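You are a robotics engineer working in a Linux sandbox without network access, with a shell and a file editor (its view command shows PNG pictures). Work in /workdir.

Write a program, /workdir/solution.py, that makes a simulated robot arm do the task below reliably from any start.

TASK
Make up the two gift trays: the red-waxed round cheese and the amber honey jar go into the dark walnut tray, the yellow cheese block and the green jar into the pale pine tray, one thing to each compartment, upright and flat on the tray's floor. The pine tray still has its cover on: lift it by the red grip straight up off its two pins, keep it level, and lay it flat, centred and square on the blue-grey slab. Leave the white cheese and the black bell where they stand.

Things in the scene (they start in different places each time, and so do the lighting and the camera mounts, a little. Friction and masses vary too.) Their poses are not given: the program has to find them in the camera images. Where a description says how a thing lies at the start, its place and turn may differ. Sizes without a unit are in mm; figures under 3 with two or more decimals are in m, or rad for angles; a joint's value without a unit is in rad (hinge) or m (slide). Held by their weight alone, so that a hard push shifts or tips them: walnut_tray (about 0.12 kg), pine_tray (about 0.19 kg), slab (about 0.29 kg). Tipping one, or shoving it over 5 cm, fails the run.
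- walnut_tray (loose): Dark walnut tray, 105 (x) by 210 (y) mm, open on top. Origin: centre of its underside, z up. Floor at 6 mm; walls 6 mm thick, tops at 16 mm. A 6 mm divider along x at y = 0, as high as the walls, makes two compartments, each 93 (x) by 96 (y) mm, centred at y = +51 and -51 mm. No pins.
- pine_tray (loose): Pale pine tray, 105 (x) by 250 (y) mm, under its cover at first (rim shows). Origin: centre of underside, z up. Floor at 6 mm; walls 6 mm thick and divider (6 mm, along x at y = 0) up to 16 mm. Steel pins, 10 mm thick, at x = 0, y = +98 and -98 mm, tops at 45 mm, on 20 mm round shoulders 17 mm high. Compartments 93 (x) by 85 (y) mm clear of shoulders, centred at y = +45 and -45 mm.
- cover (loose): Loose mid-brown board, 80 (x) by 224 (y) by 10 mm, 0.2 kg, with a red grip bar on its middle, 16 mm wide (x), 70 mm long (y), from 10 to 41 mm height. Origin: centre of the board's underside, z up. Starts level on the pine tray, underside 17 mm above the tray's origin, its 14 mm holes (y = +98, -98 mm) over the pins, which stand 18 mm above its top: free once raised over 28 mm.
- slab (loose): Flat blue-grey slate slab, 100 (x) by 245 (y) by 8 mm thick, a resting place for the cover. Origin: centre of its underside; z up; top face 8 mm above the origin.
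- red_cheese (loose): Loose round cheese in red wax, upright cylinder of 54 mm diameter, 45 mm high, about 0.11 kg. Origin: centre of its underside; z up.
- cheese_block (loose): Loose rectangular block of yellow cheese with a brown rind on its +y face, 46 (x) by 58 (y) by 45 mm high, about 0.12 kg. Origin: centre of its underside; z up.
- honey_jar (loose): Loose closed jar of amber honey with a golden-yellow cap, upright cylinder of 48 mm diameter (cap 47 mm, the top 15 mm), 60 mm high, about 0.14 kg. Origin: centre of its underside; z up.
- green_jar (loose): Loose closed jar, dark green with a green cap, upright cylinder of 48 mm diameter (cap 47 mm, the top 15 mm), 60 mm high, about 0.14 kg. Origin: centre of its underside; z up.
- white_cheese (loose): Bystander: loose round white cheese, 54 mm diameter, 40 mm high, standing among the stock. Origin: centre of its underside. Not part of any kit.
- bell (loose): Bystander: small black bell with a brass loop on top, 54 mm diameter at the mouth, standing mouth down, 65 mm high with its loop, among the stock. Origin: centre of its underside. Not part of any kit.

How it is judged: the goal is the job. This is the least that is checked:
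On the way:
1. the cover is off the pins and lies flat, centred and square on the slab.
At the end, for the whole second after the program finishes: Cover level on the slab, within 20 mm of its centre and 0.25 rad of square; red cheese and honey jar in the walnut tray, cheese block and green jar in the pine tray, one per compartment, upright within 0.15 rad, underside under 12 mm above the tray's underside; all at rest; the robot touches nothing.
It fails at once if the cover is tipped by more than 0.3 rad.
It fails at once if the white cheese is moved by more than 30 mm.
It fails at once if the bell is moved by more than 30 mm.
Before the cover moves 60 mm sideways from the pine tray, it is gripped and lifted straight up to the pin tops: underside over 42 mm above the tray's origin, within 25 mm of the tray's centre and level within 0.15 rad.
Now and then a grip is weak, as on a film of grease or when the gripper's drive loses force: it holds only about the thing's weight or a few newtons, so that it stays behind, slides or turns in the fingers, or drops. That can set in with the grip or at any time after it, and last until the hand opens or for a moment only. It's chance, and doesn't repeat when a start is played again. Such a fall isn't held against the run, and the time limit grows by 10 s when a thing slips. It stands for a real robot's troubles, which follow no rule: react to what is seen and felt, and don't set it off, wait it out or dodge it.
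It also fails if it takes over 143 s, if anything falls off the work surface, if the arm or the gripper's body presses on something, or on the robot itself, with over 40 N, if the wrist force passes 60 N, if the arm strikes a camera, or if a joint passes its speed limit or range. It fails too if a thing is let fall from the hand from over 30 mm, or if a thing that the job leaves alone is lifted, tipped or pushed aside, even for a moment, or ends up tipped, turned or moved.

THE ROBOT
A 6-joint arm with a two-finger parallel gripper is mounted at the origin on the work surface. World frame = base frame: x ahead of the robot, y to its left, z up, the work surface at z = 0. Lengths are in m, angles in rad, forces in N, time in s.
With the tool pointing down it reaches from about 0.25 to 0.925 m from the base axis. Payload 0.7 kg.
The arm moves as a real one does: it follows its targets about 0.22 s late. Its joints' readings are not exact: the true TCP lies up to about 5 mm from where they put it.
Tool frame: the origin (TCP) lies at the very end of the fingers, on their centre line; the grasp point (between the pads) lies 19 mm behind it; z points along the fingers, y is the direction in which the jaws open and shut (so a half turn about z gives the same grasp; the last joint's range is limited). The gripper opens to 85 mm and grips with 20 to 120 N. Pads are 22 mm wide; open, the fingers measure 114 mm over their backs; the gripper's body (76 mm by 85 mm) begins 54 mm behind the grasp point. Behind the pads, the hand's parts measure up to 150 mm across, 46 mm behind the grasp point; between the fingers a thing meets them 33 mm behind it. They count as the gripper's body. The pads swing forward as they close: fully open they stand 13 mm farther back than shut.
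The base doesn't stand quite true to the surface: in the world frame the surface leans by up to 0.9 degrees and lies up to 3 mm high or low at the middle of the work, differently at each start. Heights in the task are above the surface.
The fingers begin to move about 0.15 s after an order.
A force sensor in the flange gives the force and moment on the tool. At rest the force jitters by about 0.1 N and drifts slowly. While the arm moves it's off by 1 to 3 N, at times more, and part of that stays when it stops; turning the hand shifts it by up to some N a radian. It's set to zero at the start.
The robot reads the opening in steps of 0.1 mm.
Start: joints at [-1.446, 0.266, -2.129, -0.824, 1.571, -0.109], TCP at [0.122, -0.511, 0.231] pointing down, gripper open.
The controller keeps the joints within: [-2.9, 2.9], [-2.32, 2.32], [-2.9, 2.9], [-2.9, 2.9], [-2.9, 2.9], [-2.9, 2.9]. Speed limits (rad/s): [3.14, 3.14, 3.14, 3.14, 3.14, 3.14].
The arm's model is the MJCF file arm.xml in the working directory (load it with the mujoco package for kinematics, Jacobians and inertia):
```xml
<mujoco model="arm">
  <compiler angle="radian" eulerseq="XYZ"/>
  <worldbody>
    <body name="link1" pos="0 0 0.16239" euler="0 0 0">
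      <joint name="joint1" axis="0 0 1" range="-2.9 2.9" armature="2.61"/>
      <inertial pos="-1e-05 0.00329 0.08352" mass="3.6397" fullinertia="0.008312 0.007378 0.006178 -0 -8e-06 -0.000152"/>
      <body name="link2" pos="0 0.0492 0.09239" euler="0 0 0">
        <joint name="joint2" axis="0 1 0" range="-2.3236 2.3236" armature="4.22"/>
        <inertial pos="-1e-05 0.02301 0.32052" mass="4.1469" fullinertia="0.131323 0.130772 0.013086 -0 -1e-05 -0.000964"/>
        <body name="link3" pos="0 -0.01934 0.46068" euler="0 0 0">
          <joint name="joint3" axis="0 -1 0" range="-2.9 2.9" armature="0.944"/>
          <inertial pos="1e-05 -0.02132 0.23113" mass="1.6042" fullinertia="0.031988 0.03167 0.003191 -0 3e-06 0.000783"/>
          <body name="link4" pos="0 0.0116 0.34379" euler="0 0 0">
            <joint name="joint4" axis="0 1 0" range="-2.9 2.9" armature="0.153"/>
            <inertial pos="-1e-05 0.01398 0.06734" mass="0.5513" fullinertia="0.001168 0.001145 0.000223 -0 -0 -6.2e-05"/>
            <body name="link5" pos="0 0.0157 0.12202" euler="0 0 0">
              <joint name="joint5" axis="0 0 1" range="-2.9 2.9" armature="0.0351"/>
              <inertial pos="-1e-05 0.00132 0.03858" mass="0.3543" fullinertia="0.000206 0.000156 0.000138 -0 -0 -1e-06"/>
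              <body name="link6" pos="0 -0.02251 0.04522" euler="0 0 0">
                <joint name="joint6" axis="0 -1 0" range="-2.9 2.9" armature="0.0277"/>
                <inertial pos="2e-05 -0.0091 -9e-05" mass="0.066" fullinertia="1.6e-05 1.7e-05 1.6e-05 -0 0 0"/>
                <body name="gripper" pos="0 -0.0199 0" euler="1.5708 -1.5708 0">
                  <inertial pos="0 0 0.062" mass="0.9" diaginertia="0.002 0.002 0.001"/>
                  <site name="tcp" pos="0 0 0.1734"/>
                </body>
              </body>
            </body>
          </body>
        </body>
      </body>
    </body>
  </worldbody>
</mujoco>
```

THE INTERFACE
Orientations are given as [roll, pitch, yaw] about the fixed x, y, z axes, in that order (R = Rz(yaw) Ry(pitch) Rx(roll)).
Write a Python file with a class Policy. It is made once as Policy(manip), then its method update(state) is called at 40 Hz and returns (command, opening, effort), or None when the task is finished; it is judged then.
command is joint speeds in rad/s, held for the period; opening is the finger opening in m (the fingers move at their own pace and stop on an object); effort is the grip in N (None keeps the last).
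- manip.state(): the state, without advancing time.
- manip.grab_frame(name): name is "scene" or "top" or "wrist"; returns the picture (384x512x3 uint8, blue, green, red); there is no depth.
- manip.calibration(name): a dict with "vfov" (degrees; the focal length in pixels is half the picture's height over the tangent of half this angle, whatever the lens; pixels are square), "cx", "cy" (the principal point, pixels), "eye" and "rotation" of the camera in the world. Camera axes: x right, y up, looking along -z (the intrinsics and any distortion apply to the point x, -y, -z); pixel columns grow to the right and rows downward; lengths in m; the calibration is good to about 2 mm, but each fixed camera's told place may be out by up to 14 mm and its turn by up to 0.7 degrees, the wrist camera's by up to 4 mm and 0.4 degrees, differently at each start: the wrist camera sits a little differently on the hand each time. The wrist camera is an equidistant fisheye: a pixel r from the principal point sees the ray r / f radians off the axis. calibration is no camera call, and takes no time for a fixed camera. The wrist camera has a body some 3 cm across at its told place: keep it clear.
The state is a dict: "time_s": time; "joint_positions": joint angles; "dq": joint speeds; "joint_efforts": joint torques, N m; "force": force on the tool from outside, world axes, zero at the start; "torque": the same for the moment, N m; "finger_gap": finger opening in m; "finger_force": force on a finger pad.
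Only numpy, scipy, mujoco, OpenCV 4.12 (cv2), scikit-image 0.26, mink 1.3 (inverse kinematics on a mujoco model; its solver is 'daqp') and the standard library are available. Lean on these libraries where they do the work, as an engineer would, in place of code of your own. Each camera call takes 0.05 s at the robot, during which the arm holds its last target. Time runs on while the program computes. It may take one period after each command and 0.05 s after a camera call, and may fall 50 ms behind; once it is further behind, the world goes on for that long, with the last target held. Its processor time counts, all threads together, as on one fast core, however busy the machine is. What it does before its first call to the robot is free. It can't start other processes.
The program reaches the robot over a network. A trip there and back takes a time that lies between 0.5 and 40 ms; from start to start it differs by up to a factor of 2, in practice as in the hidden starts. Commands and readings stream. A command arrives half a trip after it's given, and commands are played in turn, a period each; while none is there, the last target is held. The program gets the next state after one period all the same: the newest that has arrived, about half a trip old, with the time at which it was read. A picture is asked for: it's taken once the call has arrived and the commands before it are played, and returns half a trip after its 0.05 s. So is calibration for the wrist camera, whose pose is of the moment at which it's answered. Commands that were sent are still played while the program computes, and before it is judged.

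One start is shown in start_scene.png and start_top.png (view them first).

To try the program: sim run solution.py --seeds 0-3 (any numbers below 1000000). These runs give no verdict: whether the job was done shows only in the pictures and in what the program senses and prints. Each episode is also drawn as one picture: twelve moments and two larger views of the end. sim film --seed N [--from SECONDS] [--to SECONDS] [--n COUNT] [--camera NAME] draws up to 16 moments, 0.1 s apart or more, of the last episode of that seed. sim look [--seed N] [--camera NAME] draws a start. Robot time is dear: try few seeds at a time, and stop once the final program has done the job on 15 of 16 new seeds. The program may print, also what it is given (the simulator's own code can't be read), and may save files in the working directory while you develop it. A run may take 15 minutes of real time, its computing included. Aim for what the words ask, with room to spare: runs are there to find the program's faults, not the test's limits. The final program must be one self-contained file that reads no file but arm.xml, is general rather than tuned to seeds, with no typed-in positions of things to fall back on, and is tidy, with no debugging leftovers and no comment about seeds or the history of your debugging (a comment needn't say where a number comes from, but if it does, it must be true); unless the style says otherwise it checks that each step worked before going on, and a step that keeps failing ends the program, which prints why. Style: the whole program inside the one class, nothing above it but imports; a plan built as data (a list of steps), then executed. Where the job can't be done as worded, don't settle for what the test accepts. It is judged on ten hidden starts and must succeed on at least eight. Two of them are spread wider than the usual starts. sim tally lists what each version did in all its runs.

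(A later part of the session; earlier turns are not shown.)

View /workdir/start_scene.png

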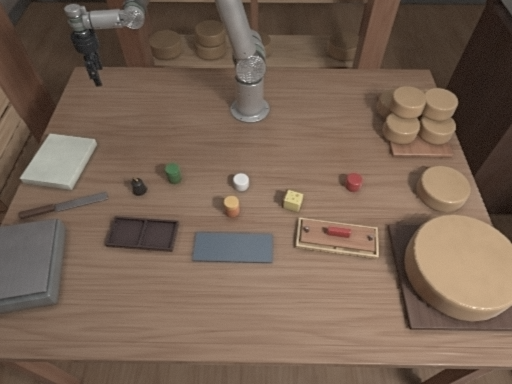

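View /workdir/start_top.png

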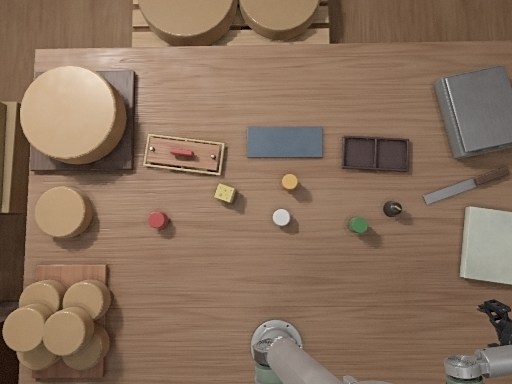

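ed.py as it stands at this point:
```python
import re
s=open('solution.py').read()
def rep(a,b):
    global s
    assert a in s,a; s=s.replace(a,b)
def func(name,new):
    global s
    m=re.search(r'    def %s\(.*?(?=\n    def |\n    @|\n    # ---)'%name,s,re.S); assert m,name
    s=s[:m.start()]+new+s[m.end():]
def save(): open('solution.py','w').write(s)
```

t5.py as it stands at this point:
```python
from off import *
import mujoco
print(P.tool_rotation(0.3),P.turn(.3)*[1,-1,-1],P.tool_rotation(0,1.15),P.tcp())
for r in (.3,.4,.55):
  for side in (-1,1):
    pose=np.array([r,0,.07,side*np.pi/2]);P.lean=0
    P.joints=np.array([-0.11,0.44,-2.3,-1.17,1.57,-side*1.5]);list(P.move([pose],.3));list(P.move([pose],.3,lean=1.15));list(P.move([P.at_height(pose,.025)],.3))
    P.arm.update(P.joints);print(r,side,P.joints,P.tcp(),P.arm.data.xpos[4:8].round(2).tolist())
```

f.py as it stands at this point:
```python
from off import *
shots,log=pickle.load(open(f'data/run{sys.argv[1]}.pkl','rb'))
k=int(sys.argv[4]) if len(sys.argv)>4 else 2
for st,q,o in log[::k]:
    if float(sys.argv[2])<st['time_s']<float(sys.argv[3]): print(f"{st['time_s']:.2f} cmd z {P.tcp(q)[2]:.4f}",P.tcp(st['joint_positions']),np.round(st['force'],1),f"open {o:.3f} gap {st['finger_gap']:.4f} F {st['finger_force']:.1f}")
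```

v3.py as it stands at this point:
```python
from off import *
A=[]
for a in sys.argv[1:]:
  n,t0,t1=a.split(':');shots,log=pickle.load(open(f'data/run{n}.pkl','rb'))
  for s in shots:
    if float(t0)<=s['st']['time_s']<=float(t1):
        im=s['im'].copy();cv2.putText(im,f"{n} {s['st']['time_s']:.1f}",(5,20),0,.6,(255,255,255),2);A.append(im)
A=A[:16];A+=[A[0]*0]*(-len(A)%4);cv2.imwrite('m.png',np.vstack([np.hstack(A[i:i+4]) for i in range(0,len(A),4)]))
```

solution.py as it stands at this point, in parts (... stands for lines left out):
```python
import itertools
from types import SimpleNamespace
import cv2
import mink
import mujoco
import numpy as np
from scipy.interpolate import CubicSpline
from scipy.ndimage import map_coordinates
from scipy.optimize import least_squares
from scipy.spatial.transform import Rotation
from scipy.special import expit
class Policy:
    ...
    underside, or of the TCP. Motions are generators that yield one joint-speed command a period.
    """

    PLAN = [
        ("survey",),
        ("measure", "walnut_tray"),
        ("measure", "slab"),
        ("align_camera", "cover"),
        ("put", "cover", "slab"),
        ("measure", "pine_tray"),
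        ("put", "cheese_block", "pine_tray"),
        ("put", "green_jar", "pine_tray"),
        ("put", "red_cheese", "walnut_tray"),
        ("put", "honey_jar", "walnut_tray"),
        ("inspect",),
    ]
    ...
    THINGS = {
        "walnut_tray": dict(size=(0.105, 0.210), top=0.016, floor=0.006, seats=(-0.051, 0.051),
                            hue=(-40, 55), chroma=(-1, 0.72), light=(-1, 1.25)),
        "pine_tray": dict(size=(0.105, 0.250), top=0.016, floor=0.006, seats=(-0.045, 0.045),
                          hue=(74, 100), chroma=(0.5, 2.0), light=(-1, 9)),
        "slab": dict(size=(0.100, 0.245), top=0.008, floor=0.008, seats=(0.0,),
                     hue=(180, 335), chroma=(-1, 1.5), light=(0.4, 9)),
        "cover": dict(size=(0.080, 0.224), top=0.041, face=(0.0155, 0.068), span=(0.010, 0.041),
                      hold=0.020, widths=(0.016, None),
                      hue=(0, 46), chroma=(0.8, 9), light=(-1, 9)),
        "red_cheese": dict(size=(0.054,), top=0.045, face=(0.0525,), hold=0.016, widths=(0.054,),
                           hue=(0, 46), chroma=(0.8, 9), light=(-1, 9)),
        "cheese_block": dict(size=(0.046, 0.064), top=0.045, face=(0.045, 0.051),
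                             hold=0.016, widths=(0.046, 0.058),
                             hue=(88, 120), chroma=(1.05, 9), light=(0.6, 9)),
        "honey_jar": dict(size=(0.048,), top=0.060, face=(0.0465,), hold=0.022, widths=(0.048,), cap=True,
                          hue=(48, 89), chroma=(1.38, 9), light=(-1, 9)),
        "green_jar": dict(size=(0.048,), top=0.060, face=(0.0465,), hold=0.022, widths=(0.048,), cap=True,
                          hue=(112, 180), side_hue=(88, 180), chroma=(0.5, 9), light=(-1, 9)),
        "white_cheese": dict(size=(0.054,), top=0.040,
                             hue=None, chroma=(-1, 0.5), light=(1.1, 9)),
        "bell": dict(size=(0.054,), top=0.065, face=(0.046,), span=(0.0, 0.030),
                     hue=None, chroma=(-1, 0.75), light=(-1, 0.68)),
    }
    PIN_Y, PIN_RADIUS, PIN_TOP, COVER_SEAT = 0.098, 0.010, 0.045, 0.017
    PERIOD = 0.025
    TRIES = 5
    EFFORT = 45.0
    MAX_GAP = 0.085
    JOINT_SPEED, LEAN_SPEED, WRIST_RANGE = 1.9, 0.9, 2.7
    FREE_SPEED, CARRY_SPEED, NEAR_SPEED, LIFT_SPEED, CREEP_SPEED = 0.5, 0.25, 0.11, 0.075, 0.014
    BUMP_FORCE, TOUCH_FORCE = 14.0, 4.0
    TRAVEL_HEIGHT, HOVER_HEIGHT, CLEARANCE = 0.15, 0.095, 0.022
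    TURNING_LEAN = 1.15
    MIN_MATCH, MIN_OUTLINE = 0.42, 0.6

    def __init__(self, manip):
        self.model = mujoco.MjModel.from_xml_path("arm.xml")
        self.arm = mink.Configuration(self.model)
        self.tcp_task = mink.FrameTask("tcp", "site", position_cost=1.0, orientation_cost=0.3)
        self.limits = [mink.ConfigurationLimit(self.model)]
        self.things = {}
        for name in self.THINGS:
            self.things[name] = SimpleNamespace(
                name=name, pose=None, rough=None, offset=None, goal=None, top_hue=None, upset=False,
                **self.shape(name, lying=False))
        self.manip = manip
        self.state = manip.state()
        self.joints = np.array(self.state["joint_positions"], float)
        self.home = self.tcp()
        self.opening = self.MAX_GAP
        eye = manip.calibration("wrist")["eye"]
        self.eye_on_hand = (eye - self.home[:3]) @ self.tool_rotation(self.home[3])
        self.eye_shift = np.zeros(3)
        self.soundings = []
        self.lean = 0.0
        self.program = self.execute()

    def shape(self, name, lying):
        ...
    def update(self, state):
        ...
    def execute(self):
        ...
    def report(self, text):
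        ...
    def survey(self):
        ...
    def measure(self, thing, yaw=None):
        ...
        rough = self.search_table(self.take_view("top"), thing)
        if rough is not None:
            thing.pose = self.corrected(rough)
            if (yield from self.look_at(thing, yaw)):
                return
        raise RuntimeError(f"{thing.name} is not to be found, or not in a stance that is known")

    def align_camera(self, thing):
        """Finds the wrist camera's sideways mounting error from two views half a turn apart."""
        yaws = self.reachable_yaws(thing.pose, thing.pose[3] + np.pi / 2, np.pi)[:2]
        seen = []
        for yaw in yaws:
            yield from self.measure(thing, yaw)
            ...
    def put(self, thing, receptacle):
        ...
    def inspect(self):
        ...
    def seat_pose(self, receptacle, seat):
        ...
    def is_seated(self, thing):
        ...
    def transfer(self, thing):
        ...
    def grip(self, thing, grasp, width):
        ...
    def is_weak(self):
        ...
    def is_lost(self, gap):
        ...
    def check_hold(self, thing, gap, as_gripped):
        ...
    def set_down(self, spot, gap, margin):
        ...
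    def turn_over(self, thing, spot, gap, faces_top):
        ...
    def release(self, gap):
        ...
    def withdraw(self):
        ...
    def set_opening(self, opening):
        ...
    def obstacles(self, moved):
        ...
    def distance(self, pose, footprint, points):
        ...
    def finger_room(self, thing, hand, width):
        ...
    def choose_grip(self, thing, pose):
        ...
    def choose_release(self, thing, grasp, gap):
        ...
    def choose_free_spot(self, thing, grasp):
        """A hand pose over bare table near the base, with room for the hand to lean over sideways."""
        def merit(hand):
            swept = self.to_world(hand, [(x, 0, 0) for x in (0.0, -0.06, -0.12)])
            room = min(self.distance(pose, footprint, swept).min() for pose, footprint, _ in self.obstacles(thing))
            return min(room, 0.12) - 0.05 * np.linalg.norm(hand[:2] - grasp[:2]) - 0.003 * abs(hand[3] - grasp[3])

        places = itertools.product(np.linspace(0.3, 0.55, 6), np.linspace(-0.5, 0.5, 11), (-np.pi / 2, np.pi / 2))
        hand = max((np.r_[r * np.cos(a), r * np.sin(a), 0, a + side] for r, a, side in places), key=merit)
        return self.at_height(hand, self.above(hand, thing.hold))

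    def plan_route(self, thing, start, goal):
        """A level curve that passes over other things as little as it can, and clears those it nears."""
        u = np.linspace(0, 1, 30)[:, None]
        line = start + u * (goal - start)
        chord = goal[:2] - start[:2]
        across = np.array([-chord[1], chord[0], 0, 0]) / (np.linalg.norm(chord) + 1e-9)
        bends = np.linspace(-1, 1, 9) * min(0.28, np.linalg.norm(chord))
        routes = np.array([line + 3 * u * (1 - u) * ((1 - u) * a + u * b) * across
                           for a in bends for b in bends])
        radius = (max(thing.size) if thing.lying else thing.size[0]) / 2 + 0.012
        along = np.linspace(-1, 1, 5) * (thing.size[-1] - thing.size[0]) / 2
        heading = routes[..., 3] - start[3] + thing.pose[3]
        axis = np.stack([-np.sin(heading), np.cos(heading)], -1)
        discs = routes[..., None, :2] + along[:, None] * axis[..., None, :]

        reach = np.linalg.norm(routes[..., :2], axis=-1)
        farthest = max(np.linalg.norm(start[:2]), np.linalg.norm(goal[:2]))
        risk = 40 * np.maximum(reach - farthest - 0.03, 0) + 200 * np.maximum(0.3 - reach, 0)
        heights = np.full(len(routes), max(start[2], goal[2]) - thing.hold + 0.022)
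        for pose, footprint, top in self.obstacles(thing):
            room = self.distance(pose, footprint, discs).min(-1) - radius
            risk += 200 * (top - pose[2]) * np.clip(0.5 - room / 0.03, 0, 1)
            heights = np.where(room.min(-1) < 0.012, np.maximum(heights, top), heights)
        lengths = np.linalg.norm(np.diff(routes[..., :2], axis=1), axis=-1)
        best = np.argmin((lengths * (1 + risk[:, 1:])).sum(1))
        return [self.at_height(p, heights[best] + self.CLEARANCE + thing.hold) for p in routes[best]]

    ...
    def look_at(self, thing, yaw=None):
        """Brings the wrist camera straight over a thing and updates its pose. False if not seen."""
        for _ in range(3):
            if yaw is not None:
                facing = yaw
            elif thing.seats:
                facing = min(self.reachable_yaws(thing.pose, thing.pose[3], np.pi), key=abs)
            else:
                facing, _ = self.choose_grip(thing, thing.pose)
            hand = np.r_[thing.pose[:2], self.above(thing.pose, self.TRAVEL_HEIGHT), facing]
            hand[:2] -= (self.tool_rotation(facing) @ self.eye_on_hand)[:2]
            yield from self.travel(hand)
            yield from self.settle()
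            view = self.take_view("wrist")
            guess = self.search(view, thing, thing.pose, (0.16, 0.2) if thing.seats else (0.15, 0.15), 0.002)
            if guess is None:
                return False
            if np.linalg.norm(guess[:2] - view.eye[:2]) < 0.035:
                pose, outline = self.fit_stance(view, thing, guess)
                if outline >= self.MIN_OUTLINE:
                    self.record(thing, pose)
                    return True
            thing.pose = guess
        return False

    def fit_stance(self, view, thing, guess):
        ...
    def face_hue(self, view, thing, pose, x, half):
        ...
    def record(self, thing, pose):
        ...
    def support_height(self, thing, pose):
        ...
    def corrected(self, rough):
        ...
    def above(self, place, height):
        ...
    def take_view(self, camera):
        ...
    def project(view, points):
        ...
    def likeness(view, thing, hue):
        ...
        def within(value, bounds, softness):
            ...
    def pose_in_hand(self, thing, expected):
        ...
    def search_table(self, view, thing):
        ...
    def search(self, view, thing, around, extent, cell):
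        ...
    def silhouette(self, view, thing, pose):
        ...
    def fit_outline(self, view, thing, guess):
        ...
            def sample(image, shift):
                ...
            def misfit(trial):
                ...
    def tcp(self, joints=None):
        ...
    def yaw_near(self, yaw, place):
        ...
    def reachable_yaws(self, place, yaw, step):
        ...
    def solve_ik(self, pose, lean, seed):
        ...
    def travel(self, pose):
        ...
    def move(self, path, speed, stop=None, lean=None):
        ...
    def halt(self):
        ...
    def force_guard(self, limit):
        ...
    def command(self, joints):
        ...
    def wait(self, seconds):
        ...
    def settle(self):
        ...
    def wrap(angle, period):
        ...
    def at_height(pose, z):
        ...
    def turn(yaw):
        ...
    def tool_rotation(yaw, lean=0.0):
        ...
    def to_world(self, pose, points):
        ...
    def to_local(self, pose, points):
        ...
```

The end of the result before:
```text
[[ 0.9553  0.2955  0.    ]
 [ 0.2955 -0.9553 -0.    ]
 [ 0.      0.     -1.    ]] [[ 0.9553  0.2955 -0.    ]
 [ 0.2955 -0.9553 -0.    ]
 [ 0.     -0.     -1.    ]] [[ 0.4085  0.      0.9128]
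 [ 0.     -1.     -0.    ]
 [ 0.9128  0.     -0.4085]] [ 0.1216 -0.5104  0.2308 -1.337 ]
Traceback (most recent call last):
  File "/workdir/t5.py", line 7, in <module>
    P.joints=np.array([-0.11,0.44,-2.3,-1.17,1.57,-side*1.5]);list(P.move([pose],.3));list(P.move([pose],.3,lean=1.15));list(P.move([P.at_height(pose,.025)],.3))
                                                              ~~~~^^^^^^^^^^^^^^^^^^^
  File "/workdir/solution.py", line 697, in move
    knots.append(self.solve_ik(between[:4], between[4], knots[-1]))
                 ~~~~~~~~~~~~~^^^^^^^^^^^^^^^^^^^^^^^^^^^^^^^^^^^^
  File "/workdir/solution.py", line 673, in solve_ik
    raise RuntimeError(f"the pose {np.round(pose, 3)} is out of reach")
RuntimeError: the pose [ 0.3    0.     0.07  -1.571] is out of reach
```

```bash
cd /workdir; python3 - <<'E'
from ed import *
rep("mink.ConfigurationLimit(self.model)","mink.ConfigurationLimit(self.model, min_distance_from_limits=0.04)")
rep("np.linspace(0.3, 0.55, 6)","np.linspace(self.INNER_REACH, 0.55, 5)")
rep("np.maximum(0.3 - reach, 0)","np.maximum(self.INNER_REACH - reach, 0)")
rep("    TURNING_LEAN = 1.15\n","    INNER_REACH, TURNING_LEAN = 0.37, 1.15\n")
rep("""            hand[:2] -= (self.tool_rotation(facing) @ self.eye_on_hand)[:2]
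""","""            hand[:2] -= (self.tool_rotation(facing) @ self.eye_on_hand)[:2]
            hand[:2] *= max(1.0, (self.INNER_REACH - 0.06) / np.linalg.norm(hand[:2]))
""")
save()
E
sed -i 's/(.3,.4,.55)/(.37,.45,.55)/' t5.py; python3 t5.py | tail -6; wc -l solution.py
cat > drop.txt <<'E'

Rec=Policy
class Policy(Rec):
    "lays one thing on its side (by the turning move), drops another"
    PLAN=[p for p in Rec.PLAN if p[0] in('survey','measure','align_camera') and p[-1]!='pine_tray']+[('topple','honey_jar'),('put','honey_jar','walnut_tray'),('topple','red_cheese'),('put','red_cheese','walnut_tray')]
    def topple(s,t):
        yield from s.measure(t); t.upright=False; t.upset=True
        print((yield from s.transfer(t)))
E
cat solution.py wrap.txt drop.txt > drop.py; sim run drop.py --seeds 8
```

```text
0.37 -1 [ 0.3524  0.8693 -2.4746 -1.1161  0.542   2.3038] [ 0.37    0.      0.025  -1.5708] [[0.25, 0.14, 0.22], [0.34, 0.18, 0.14], [0.37, 0.18, 0.1], [0.37, 0.16, 0.1]]
0.37 1 [-0.626   0.7564 -2.3923 -0.6593  2.4034 -2.6273] [0.37   0.     0.025  1.5708] [[0.28, -0.15, 0.25], [0.35, -0.18, 0.15], [0.37, -0.18, 0.1], [0.37, -0.16, 0.1]]
0.45 -1 [ 0.296   0.8803 -2.2827 -1.0146  0.5093  2.2121] [ 0.45   -0.      0.025  -1.5708] [[0.32, 0.14, 0.2], [0.41, 0.19, 0.14], [0.45, 0.18, 0.1], [0.45, 0.16, 0.1]]
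0.45 1 [-0.5292  0.7915 -2.2064 -0.5815  2.4782 -2.5319] [0.45   0.     0.025  1.5708] [[0.35, -0.15, 0.24], [0.42, -0.18, 0.15], [0.45, -0.18, 0.1], [0.45, -0.16, 0.1]]
0.55 -1 [ 0.2459  0.929  -2.0209 -0.8809  0.4837  2.1218] [ 0.55   -0.      0.025  -1.5708] [[0.41, 0.15, 0.19], [0.51, 0.19, 0.13], [0.55, 0.18, 0.1], [0.55, 0.16, 0.1]]
0.55 1 [-0.4419  0.8631 -1.9514 -0.481   2.5411 -2.4294] [0.55   0.     0.025  1.5708] [[0.43, -0.16, 0.23], [0.52, -0.18, 0.14], [0.55, -0.18, 0.1], [0.55, -0.16, 0.1]]
771 solution.py
seed 8: ran (114.18 s, 4.79 s of it while the program computed)
  peaks (forces smoothed over 0.04 s; joint_speed as a share of its limit): {'wrist_N': 26.06, 'joint_speed': 0.58}
  printed:
    [ 23.1 s]    touch True dz=0.3
    was not upright and was turned
    [ 27.9 s]    fit honey_jar [0.3199 0.1944 0.0034 2.0368] q=0.97 ly=True up=False was [ 0.325  0.178 -0.003  0.471]
    [ 41.5 s]    touch True dz=0.4
    [ 45.1 s] honey_jar: was not upright and was turned
    [ 46.2 s]    fit honey_jar [ 3.1360e-01  2.0150e-01 -6.0000e-04 -1.6091e+00] q=1.00 ly=False up=True was [ 0.325  0.178 -0.003 -1.07 ]
    [ 57.1 s]    touch True dz=-3.2
    [ 59.3 s]    fit honey_jar [ 0.6025 -0.2982  0.0061 -0.1454] q=1.00 ly=False up=True was [ 0.601 -0.298  0.005 -2.04 ]
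    [ 59.3 s] honey_jar is in place, 2 mm off centre
    [ 72.0 s]    touch True dz=0.3
    was not upright and was turned
    [ 76.8 s]    fit red_cheese [ 0.3148 -0.1992 -0.0071  1.0517] q=0.95 ly=True up=False was [ 3.250e-01 -1.780e-01 -2.000e-03  2.456e+00]
    [ 82.1 s]    touch False dz=-8.0
    [ 83.3 s] red_cheese: was loose in the fingers and was set down
    [ 84.5 s]    fit red_cheese [ 0.3169 -0.1993 -0.0074  1.0534] q=0.94 ly=True up=False was [ 0.315 -0.199 -0.002  1.052]
    [ 95.2 s]    touch True dz=-1.4
    [ 98.8 s] red_cheese: was not upright and was turned
    [ 99.9 s]    fit red_cheese [ 0.3162 -0.1951 -0.0036 -1.1859] q=0.96 ly=False up=True was [ 0.325 -0.178 -0.002  1.07 ]
    [110.0 s]    touch True dz=-3.1
    [112.5 s]    fit red_cheese [ 0.6109 -0.3995  0.0105 -0.1382] q=0.98 ly=False up=True was [ 0.61  -0.399  0.005 -0.57 ]
    [112.5 s] red_cheese is in place, 1 mm off centre
    [112.5 s] finished: the cover is on the slab and both trays are made up
    shift [0.0009897  0.00134441 0.        ]
    saved 8
seed 8 drawn, picture: /workdir/pics/film_10_8.png
1 run
```

```bash
cd /workdir; sim film --seed 8 --from 38 --to 46 --n 12; python3 f.py 8 78.8 82.5 4; python3 -c "
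import pickle,numpy as np
shots,log=pickle.load(open('data/run8.pkl','rb'))
print([(round(s['time_s'],1),round(s['force'][2])) for s,q,o in log[::2] if abs(s['force'][2])>11])"; python3 v3.py 8:27:47 8:76:100; ls -t pics | head -2
```

View /workdir/m.png

```text
picture: /workdir/pics/part_0_8.png
78.84 cmd z 0.0582 [ 0.3158 -0.2001  0.0849  1.0518] [9.6 6.2 0.6] open 0.080 gap 0.0800 F 0.0
78.94 cmd z 0.0475 [ 0.3158 -0.2     0.0756  1.0518] [9.  6.1 0.9] open 0.080 gap 0.0800 F 0.0
79.04 cmd z 0.0368 [ 0.3157 -0.2     0.0654  1.0518] [9.9 7.1 1. ] open 0.080 gap 0.0800 F 0.0
79.14 cmd z 0.0262 [ 0.3156 -0.1999  0.0548  1.0518] [ 9.4  6.  -0.1] open 0.080 gap 0.0800 F 0.0
79.24 cmd z 0.0164 [ 0.3157 -0.1999  0.0442  1.0518] [8.3 5.9 0.5] open 0.080 gap 0.0800 F 0.0
79.34 cmd z 0.0129 [ 0.3155 -0.1998  0.0335  1.0518] [8.5 6.2 0.5] open 0.080 gap 0.0800 F 0.0
79.44 cmd z 0.0129 [ 0.3147 -0.199   0.0234  1.0518] [ 9.2  5.6 -1. ] open 0.080 gap 0.0800 F 0.0
79.54 cmd z 0.0129 [ 0.3137 -0.1982  0.0167  1.0517] [ 9.8  6.3 -0.1] open 0.080 gap 0.0800 F 0.0
79.64 cmd z 0.0129 [ 0.3136 -0.1981  0.0143  1.0517] [ 9.7  6.6 -0.6] open 0.080 gap 0.0800 F 0.0
79.74 cmd z 0.0129 [ 0.3138 -0.1983  0.0138  1.0517] [ 8.9  6.8 -0.1] open 0.080 gap 0.0800 F 0.0
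79.84 cmd z 0.0129 [ 0.3142 -0.1987  0.0137  1.0518] [ 8.8  5.9 -0.2] open 0.080 gap 0.0800 F 0.0
79.94 cmd z 0.0129 [ 0.3147 -0.1991  0.0135  1.0518] [ 8.8  6.1 -0.2] open 0.000 gap 0.0800 F 0.0
80.04 cmd z 0.0129 [ 0.315  -0.1993  0.0134  1.0519] [8.9 6.2 0.1] open 0.000 gap 0.0800 F 0.0
80.14 cmd z 0.0129 [ 0.3151 -0.1994  0.0133  1.0518] [9.2 6.5 0.4] open 0.000 gap 0.0675 F 0.0
80.24 cmd z 0.0129 [ 0.3152 -0.1994  0.0132  1.0518] [10.6  5.8  0.2] open 0.000 gap 0.0529 F 3.5
80.34 cmd z 0.0129 [ 0.3155 -0.1998  0.0135  1.0518] [9.6 6.4 0.9] open 0.000 gap 0.0518 F 47.1
80.61 cmd z 0.0135 [ 0.3155 -0.1998  0.0135  1.0518] [ 9.1  7.  -0. ] open 0.000 gap 0.0529 F 3.8
80.71 cmd z 0.0135 [ 0.3155 -0.1998  0.0135  1.0517] [9.  6.8 0.2] open 0.000 gap 0.0529 F 3.4
80.81 cmd z 0.0135 [ 0.3155 -0.1998  0.0135  1.0518] [9.2 6.7 0.2] open 0.000 gap 0.0529 F 3.4
80.91 cmd z 0.0135 [ 0.3155 -0.1998  0.0135  1.0517] [ 9.   6.7 -0.1] open 0.000 gap 0.0529 F 3.4
81.01 cmd z 0.0135 [ 0.3155 -0.1998  0.0135  1.0518] [9.4 6.6 0.7] open 0.000 gap 0.0529 F 3.3
81.11 cmd z 0.0135 [ 0.3152 -0.1995  0.0131  1.0518] [9.3 7.1 0.5] open 0.000 gap 0.0529 F 3.3
81.21 cmd z 0.0133 [ 0.315  -0.1993  0.013   1.0518] [9.4 6.6 0.2] open 0.000 gap 0.0529 F 3.3
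81.31 cmd z 0.0120 [ 0.3149 -0.1992  0.0129  1.0518] [ 9.9  6.6 -0. ] open 0.000 gap 0.0529 F 3.3
81.41 cmd z 0.0106 [ 0.3149 -0.1992  0.0129  1.0518] [ 9.7  6.9 -0.1] open 0.000 gap 0.0529 F 3.3
81.51 cmd z 0.0092 [ 0.315  -0.1993  0.0128  1.0517] [ 9.7  7.4 -0.4] open 0.000 gap 0.0529 F 3.2
81.61 cmd z 0.0078 [ 0.3156 -0.1999  0.0127  1.0518] [8.9 6.1 0.5] open 0.000 gap 0.0529 F 3.2
81.71 cmd z 0.0064 [ 0.3156 -0.1999  0.0113  1.0518] [ 9.5  6.4 -0.2] open 0.000 gap 0.0529 F 3.2
81.81 cmd z 0.0051 [ 0.3155 -0.1998  0.0095  1.0518] [ 9.4  6.3 -0. ] open 0.000 gap 0.0529 F 3.3
81.91 cmd z 0.0048 [ 0.3154 -0.1997  0.0078  1.0517] [8.4 6.6 0.4] open 0.000 gap 0.0529 F 3.4
82.01 cmd z 0.0048 [ 0.3152 -0.1996  0.0063  1.0518] [9.1 6.2 0.8] open 0.000 gap 0.0529 F 3.4
82.11 cmd z 0.0048 [ 0.3152 -0.1995  0.0055  1.0518] [8.8 6.6 0.6] open 0.000 gap 0.0529 F 3.4
82.21 cmd z 0.0048 [ 0.3152 -0.1995  0.0052  1.0518] [9.4 6.7 0.6] open 0.072 gap 0.0529 F 3.4
82.31 cmd z 0.0048 [ 0.3152 -0.1995  0.0052  1.0517] [9.4 6.3 0.5] open 0.072 gap 0.0529 F 3.4
82.41 cmd z 0.0048 [ 0.3151 -0.1995  0.0051  1.0518] [9.  6.3 0.4] open 0.072 gap 0.0660 F 0.0
[(23.2, 15), (23.3, 14), (23.3, 14), (32.8, 20), (41.5, 12), (41.6, 17), (41.6, 16), (41.7, 16), (49.4, 22), (72.0, 17), (72.1, 27), (72.2, 30), (72.2, 28), (95.2, 22), (95.2, 30), (95.3, 27), (95.3, 27)]
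part_0_8.png
film_10_8.png
```

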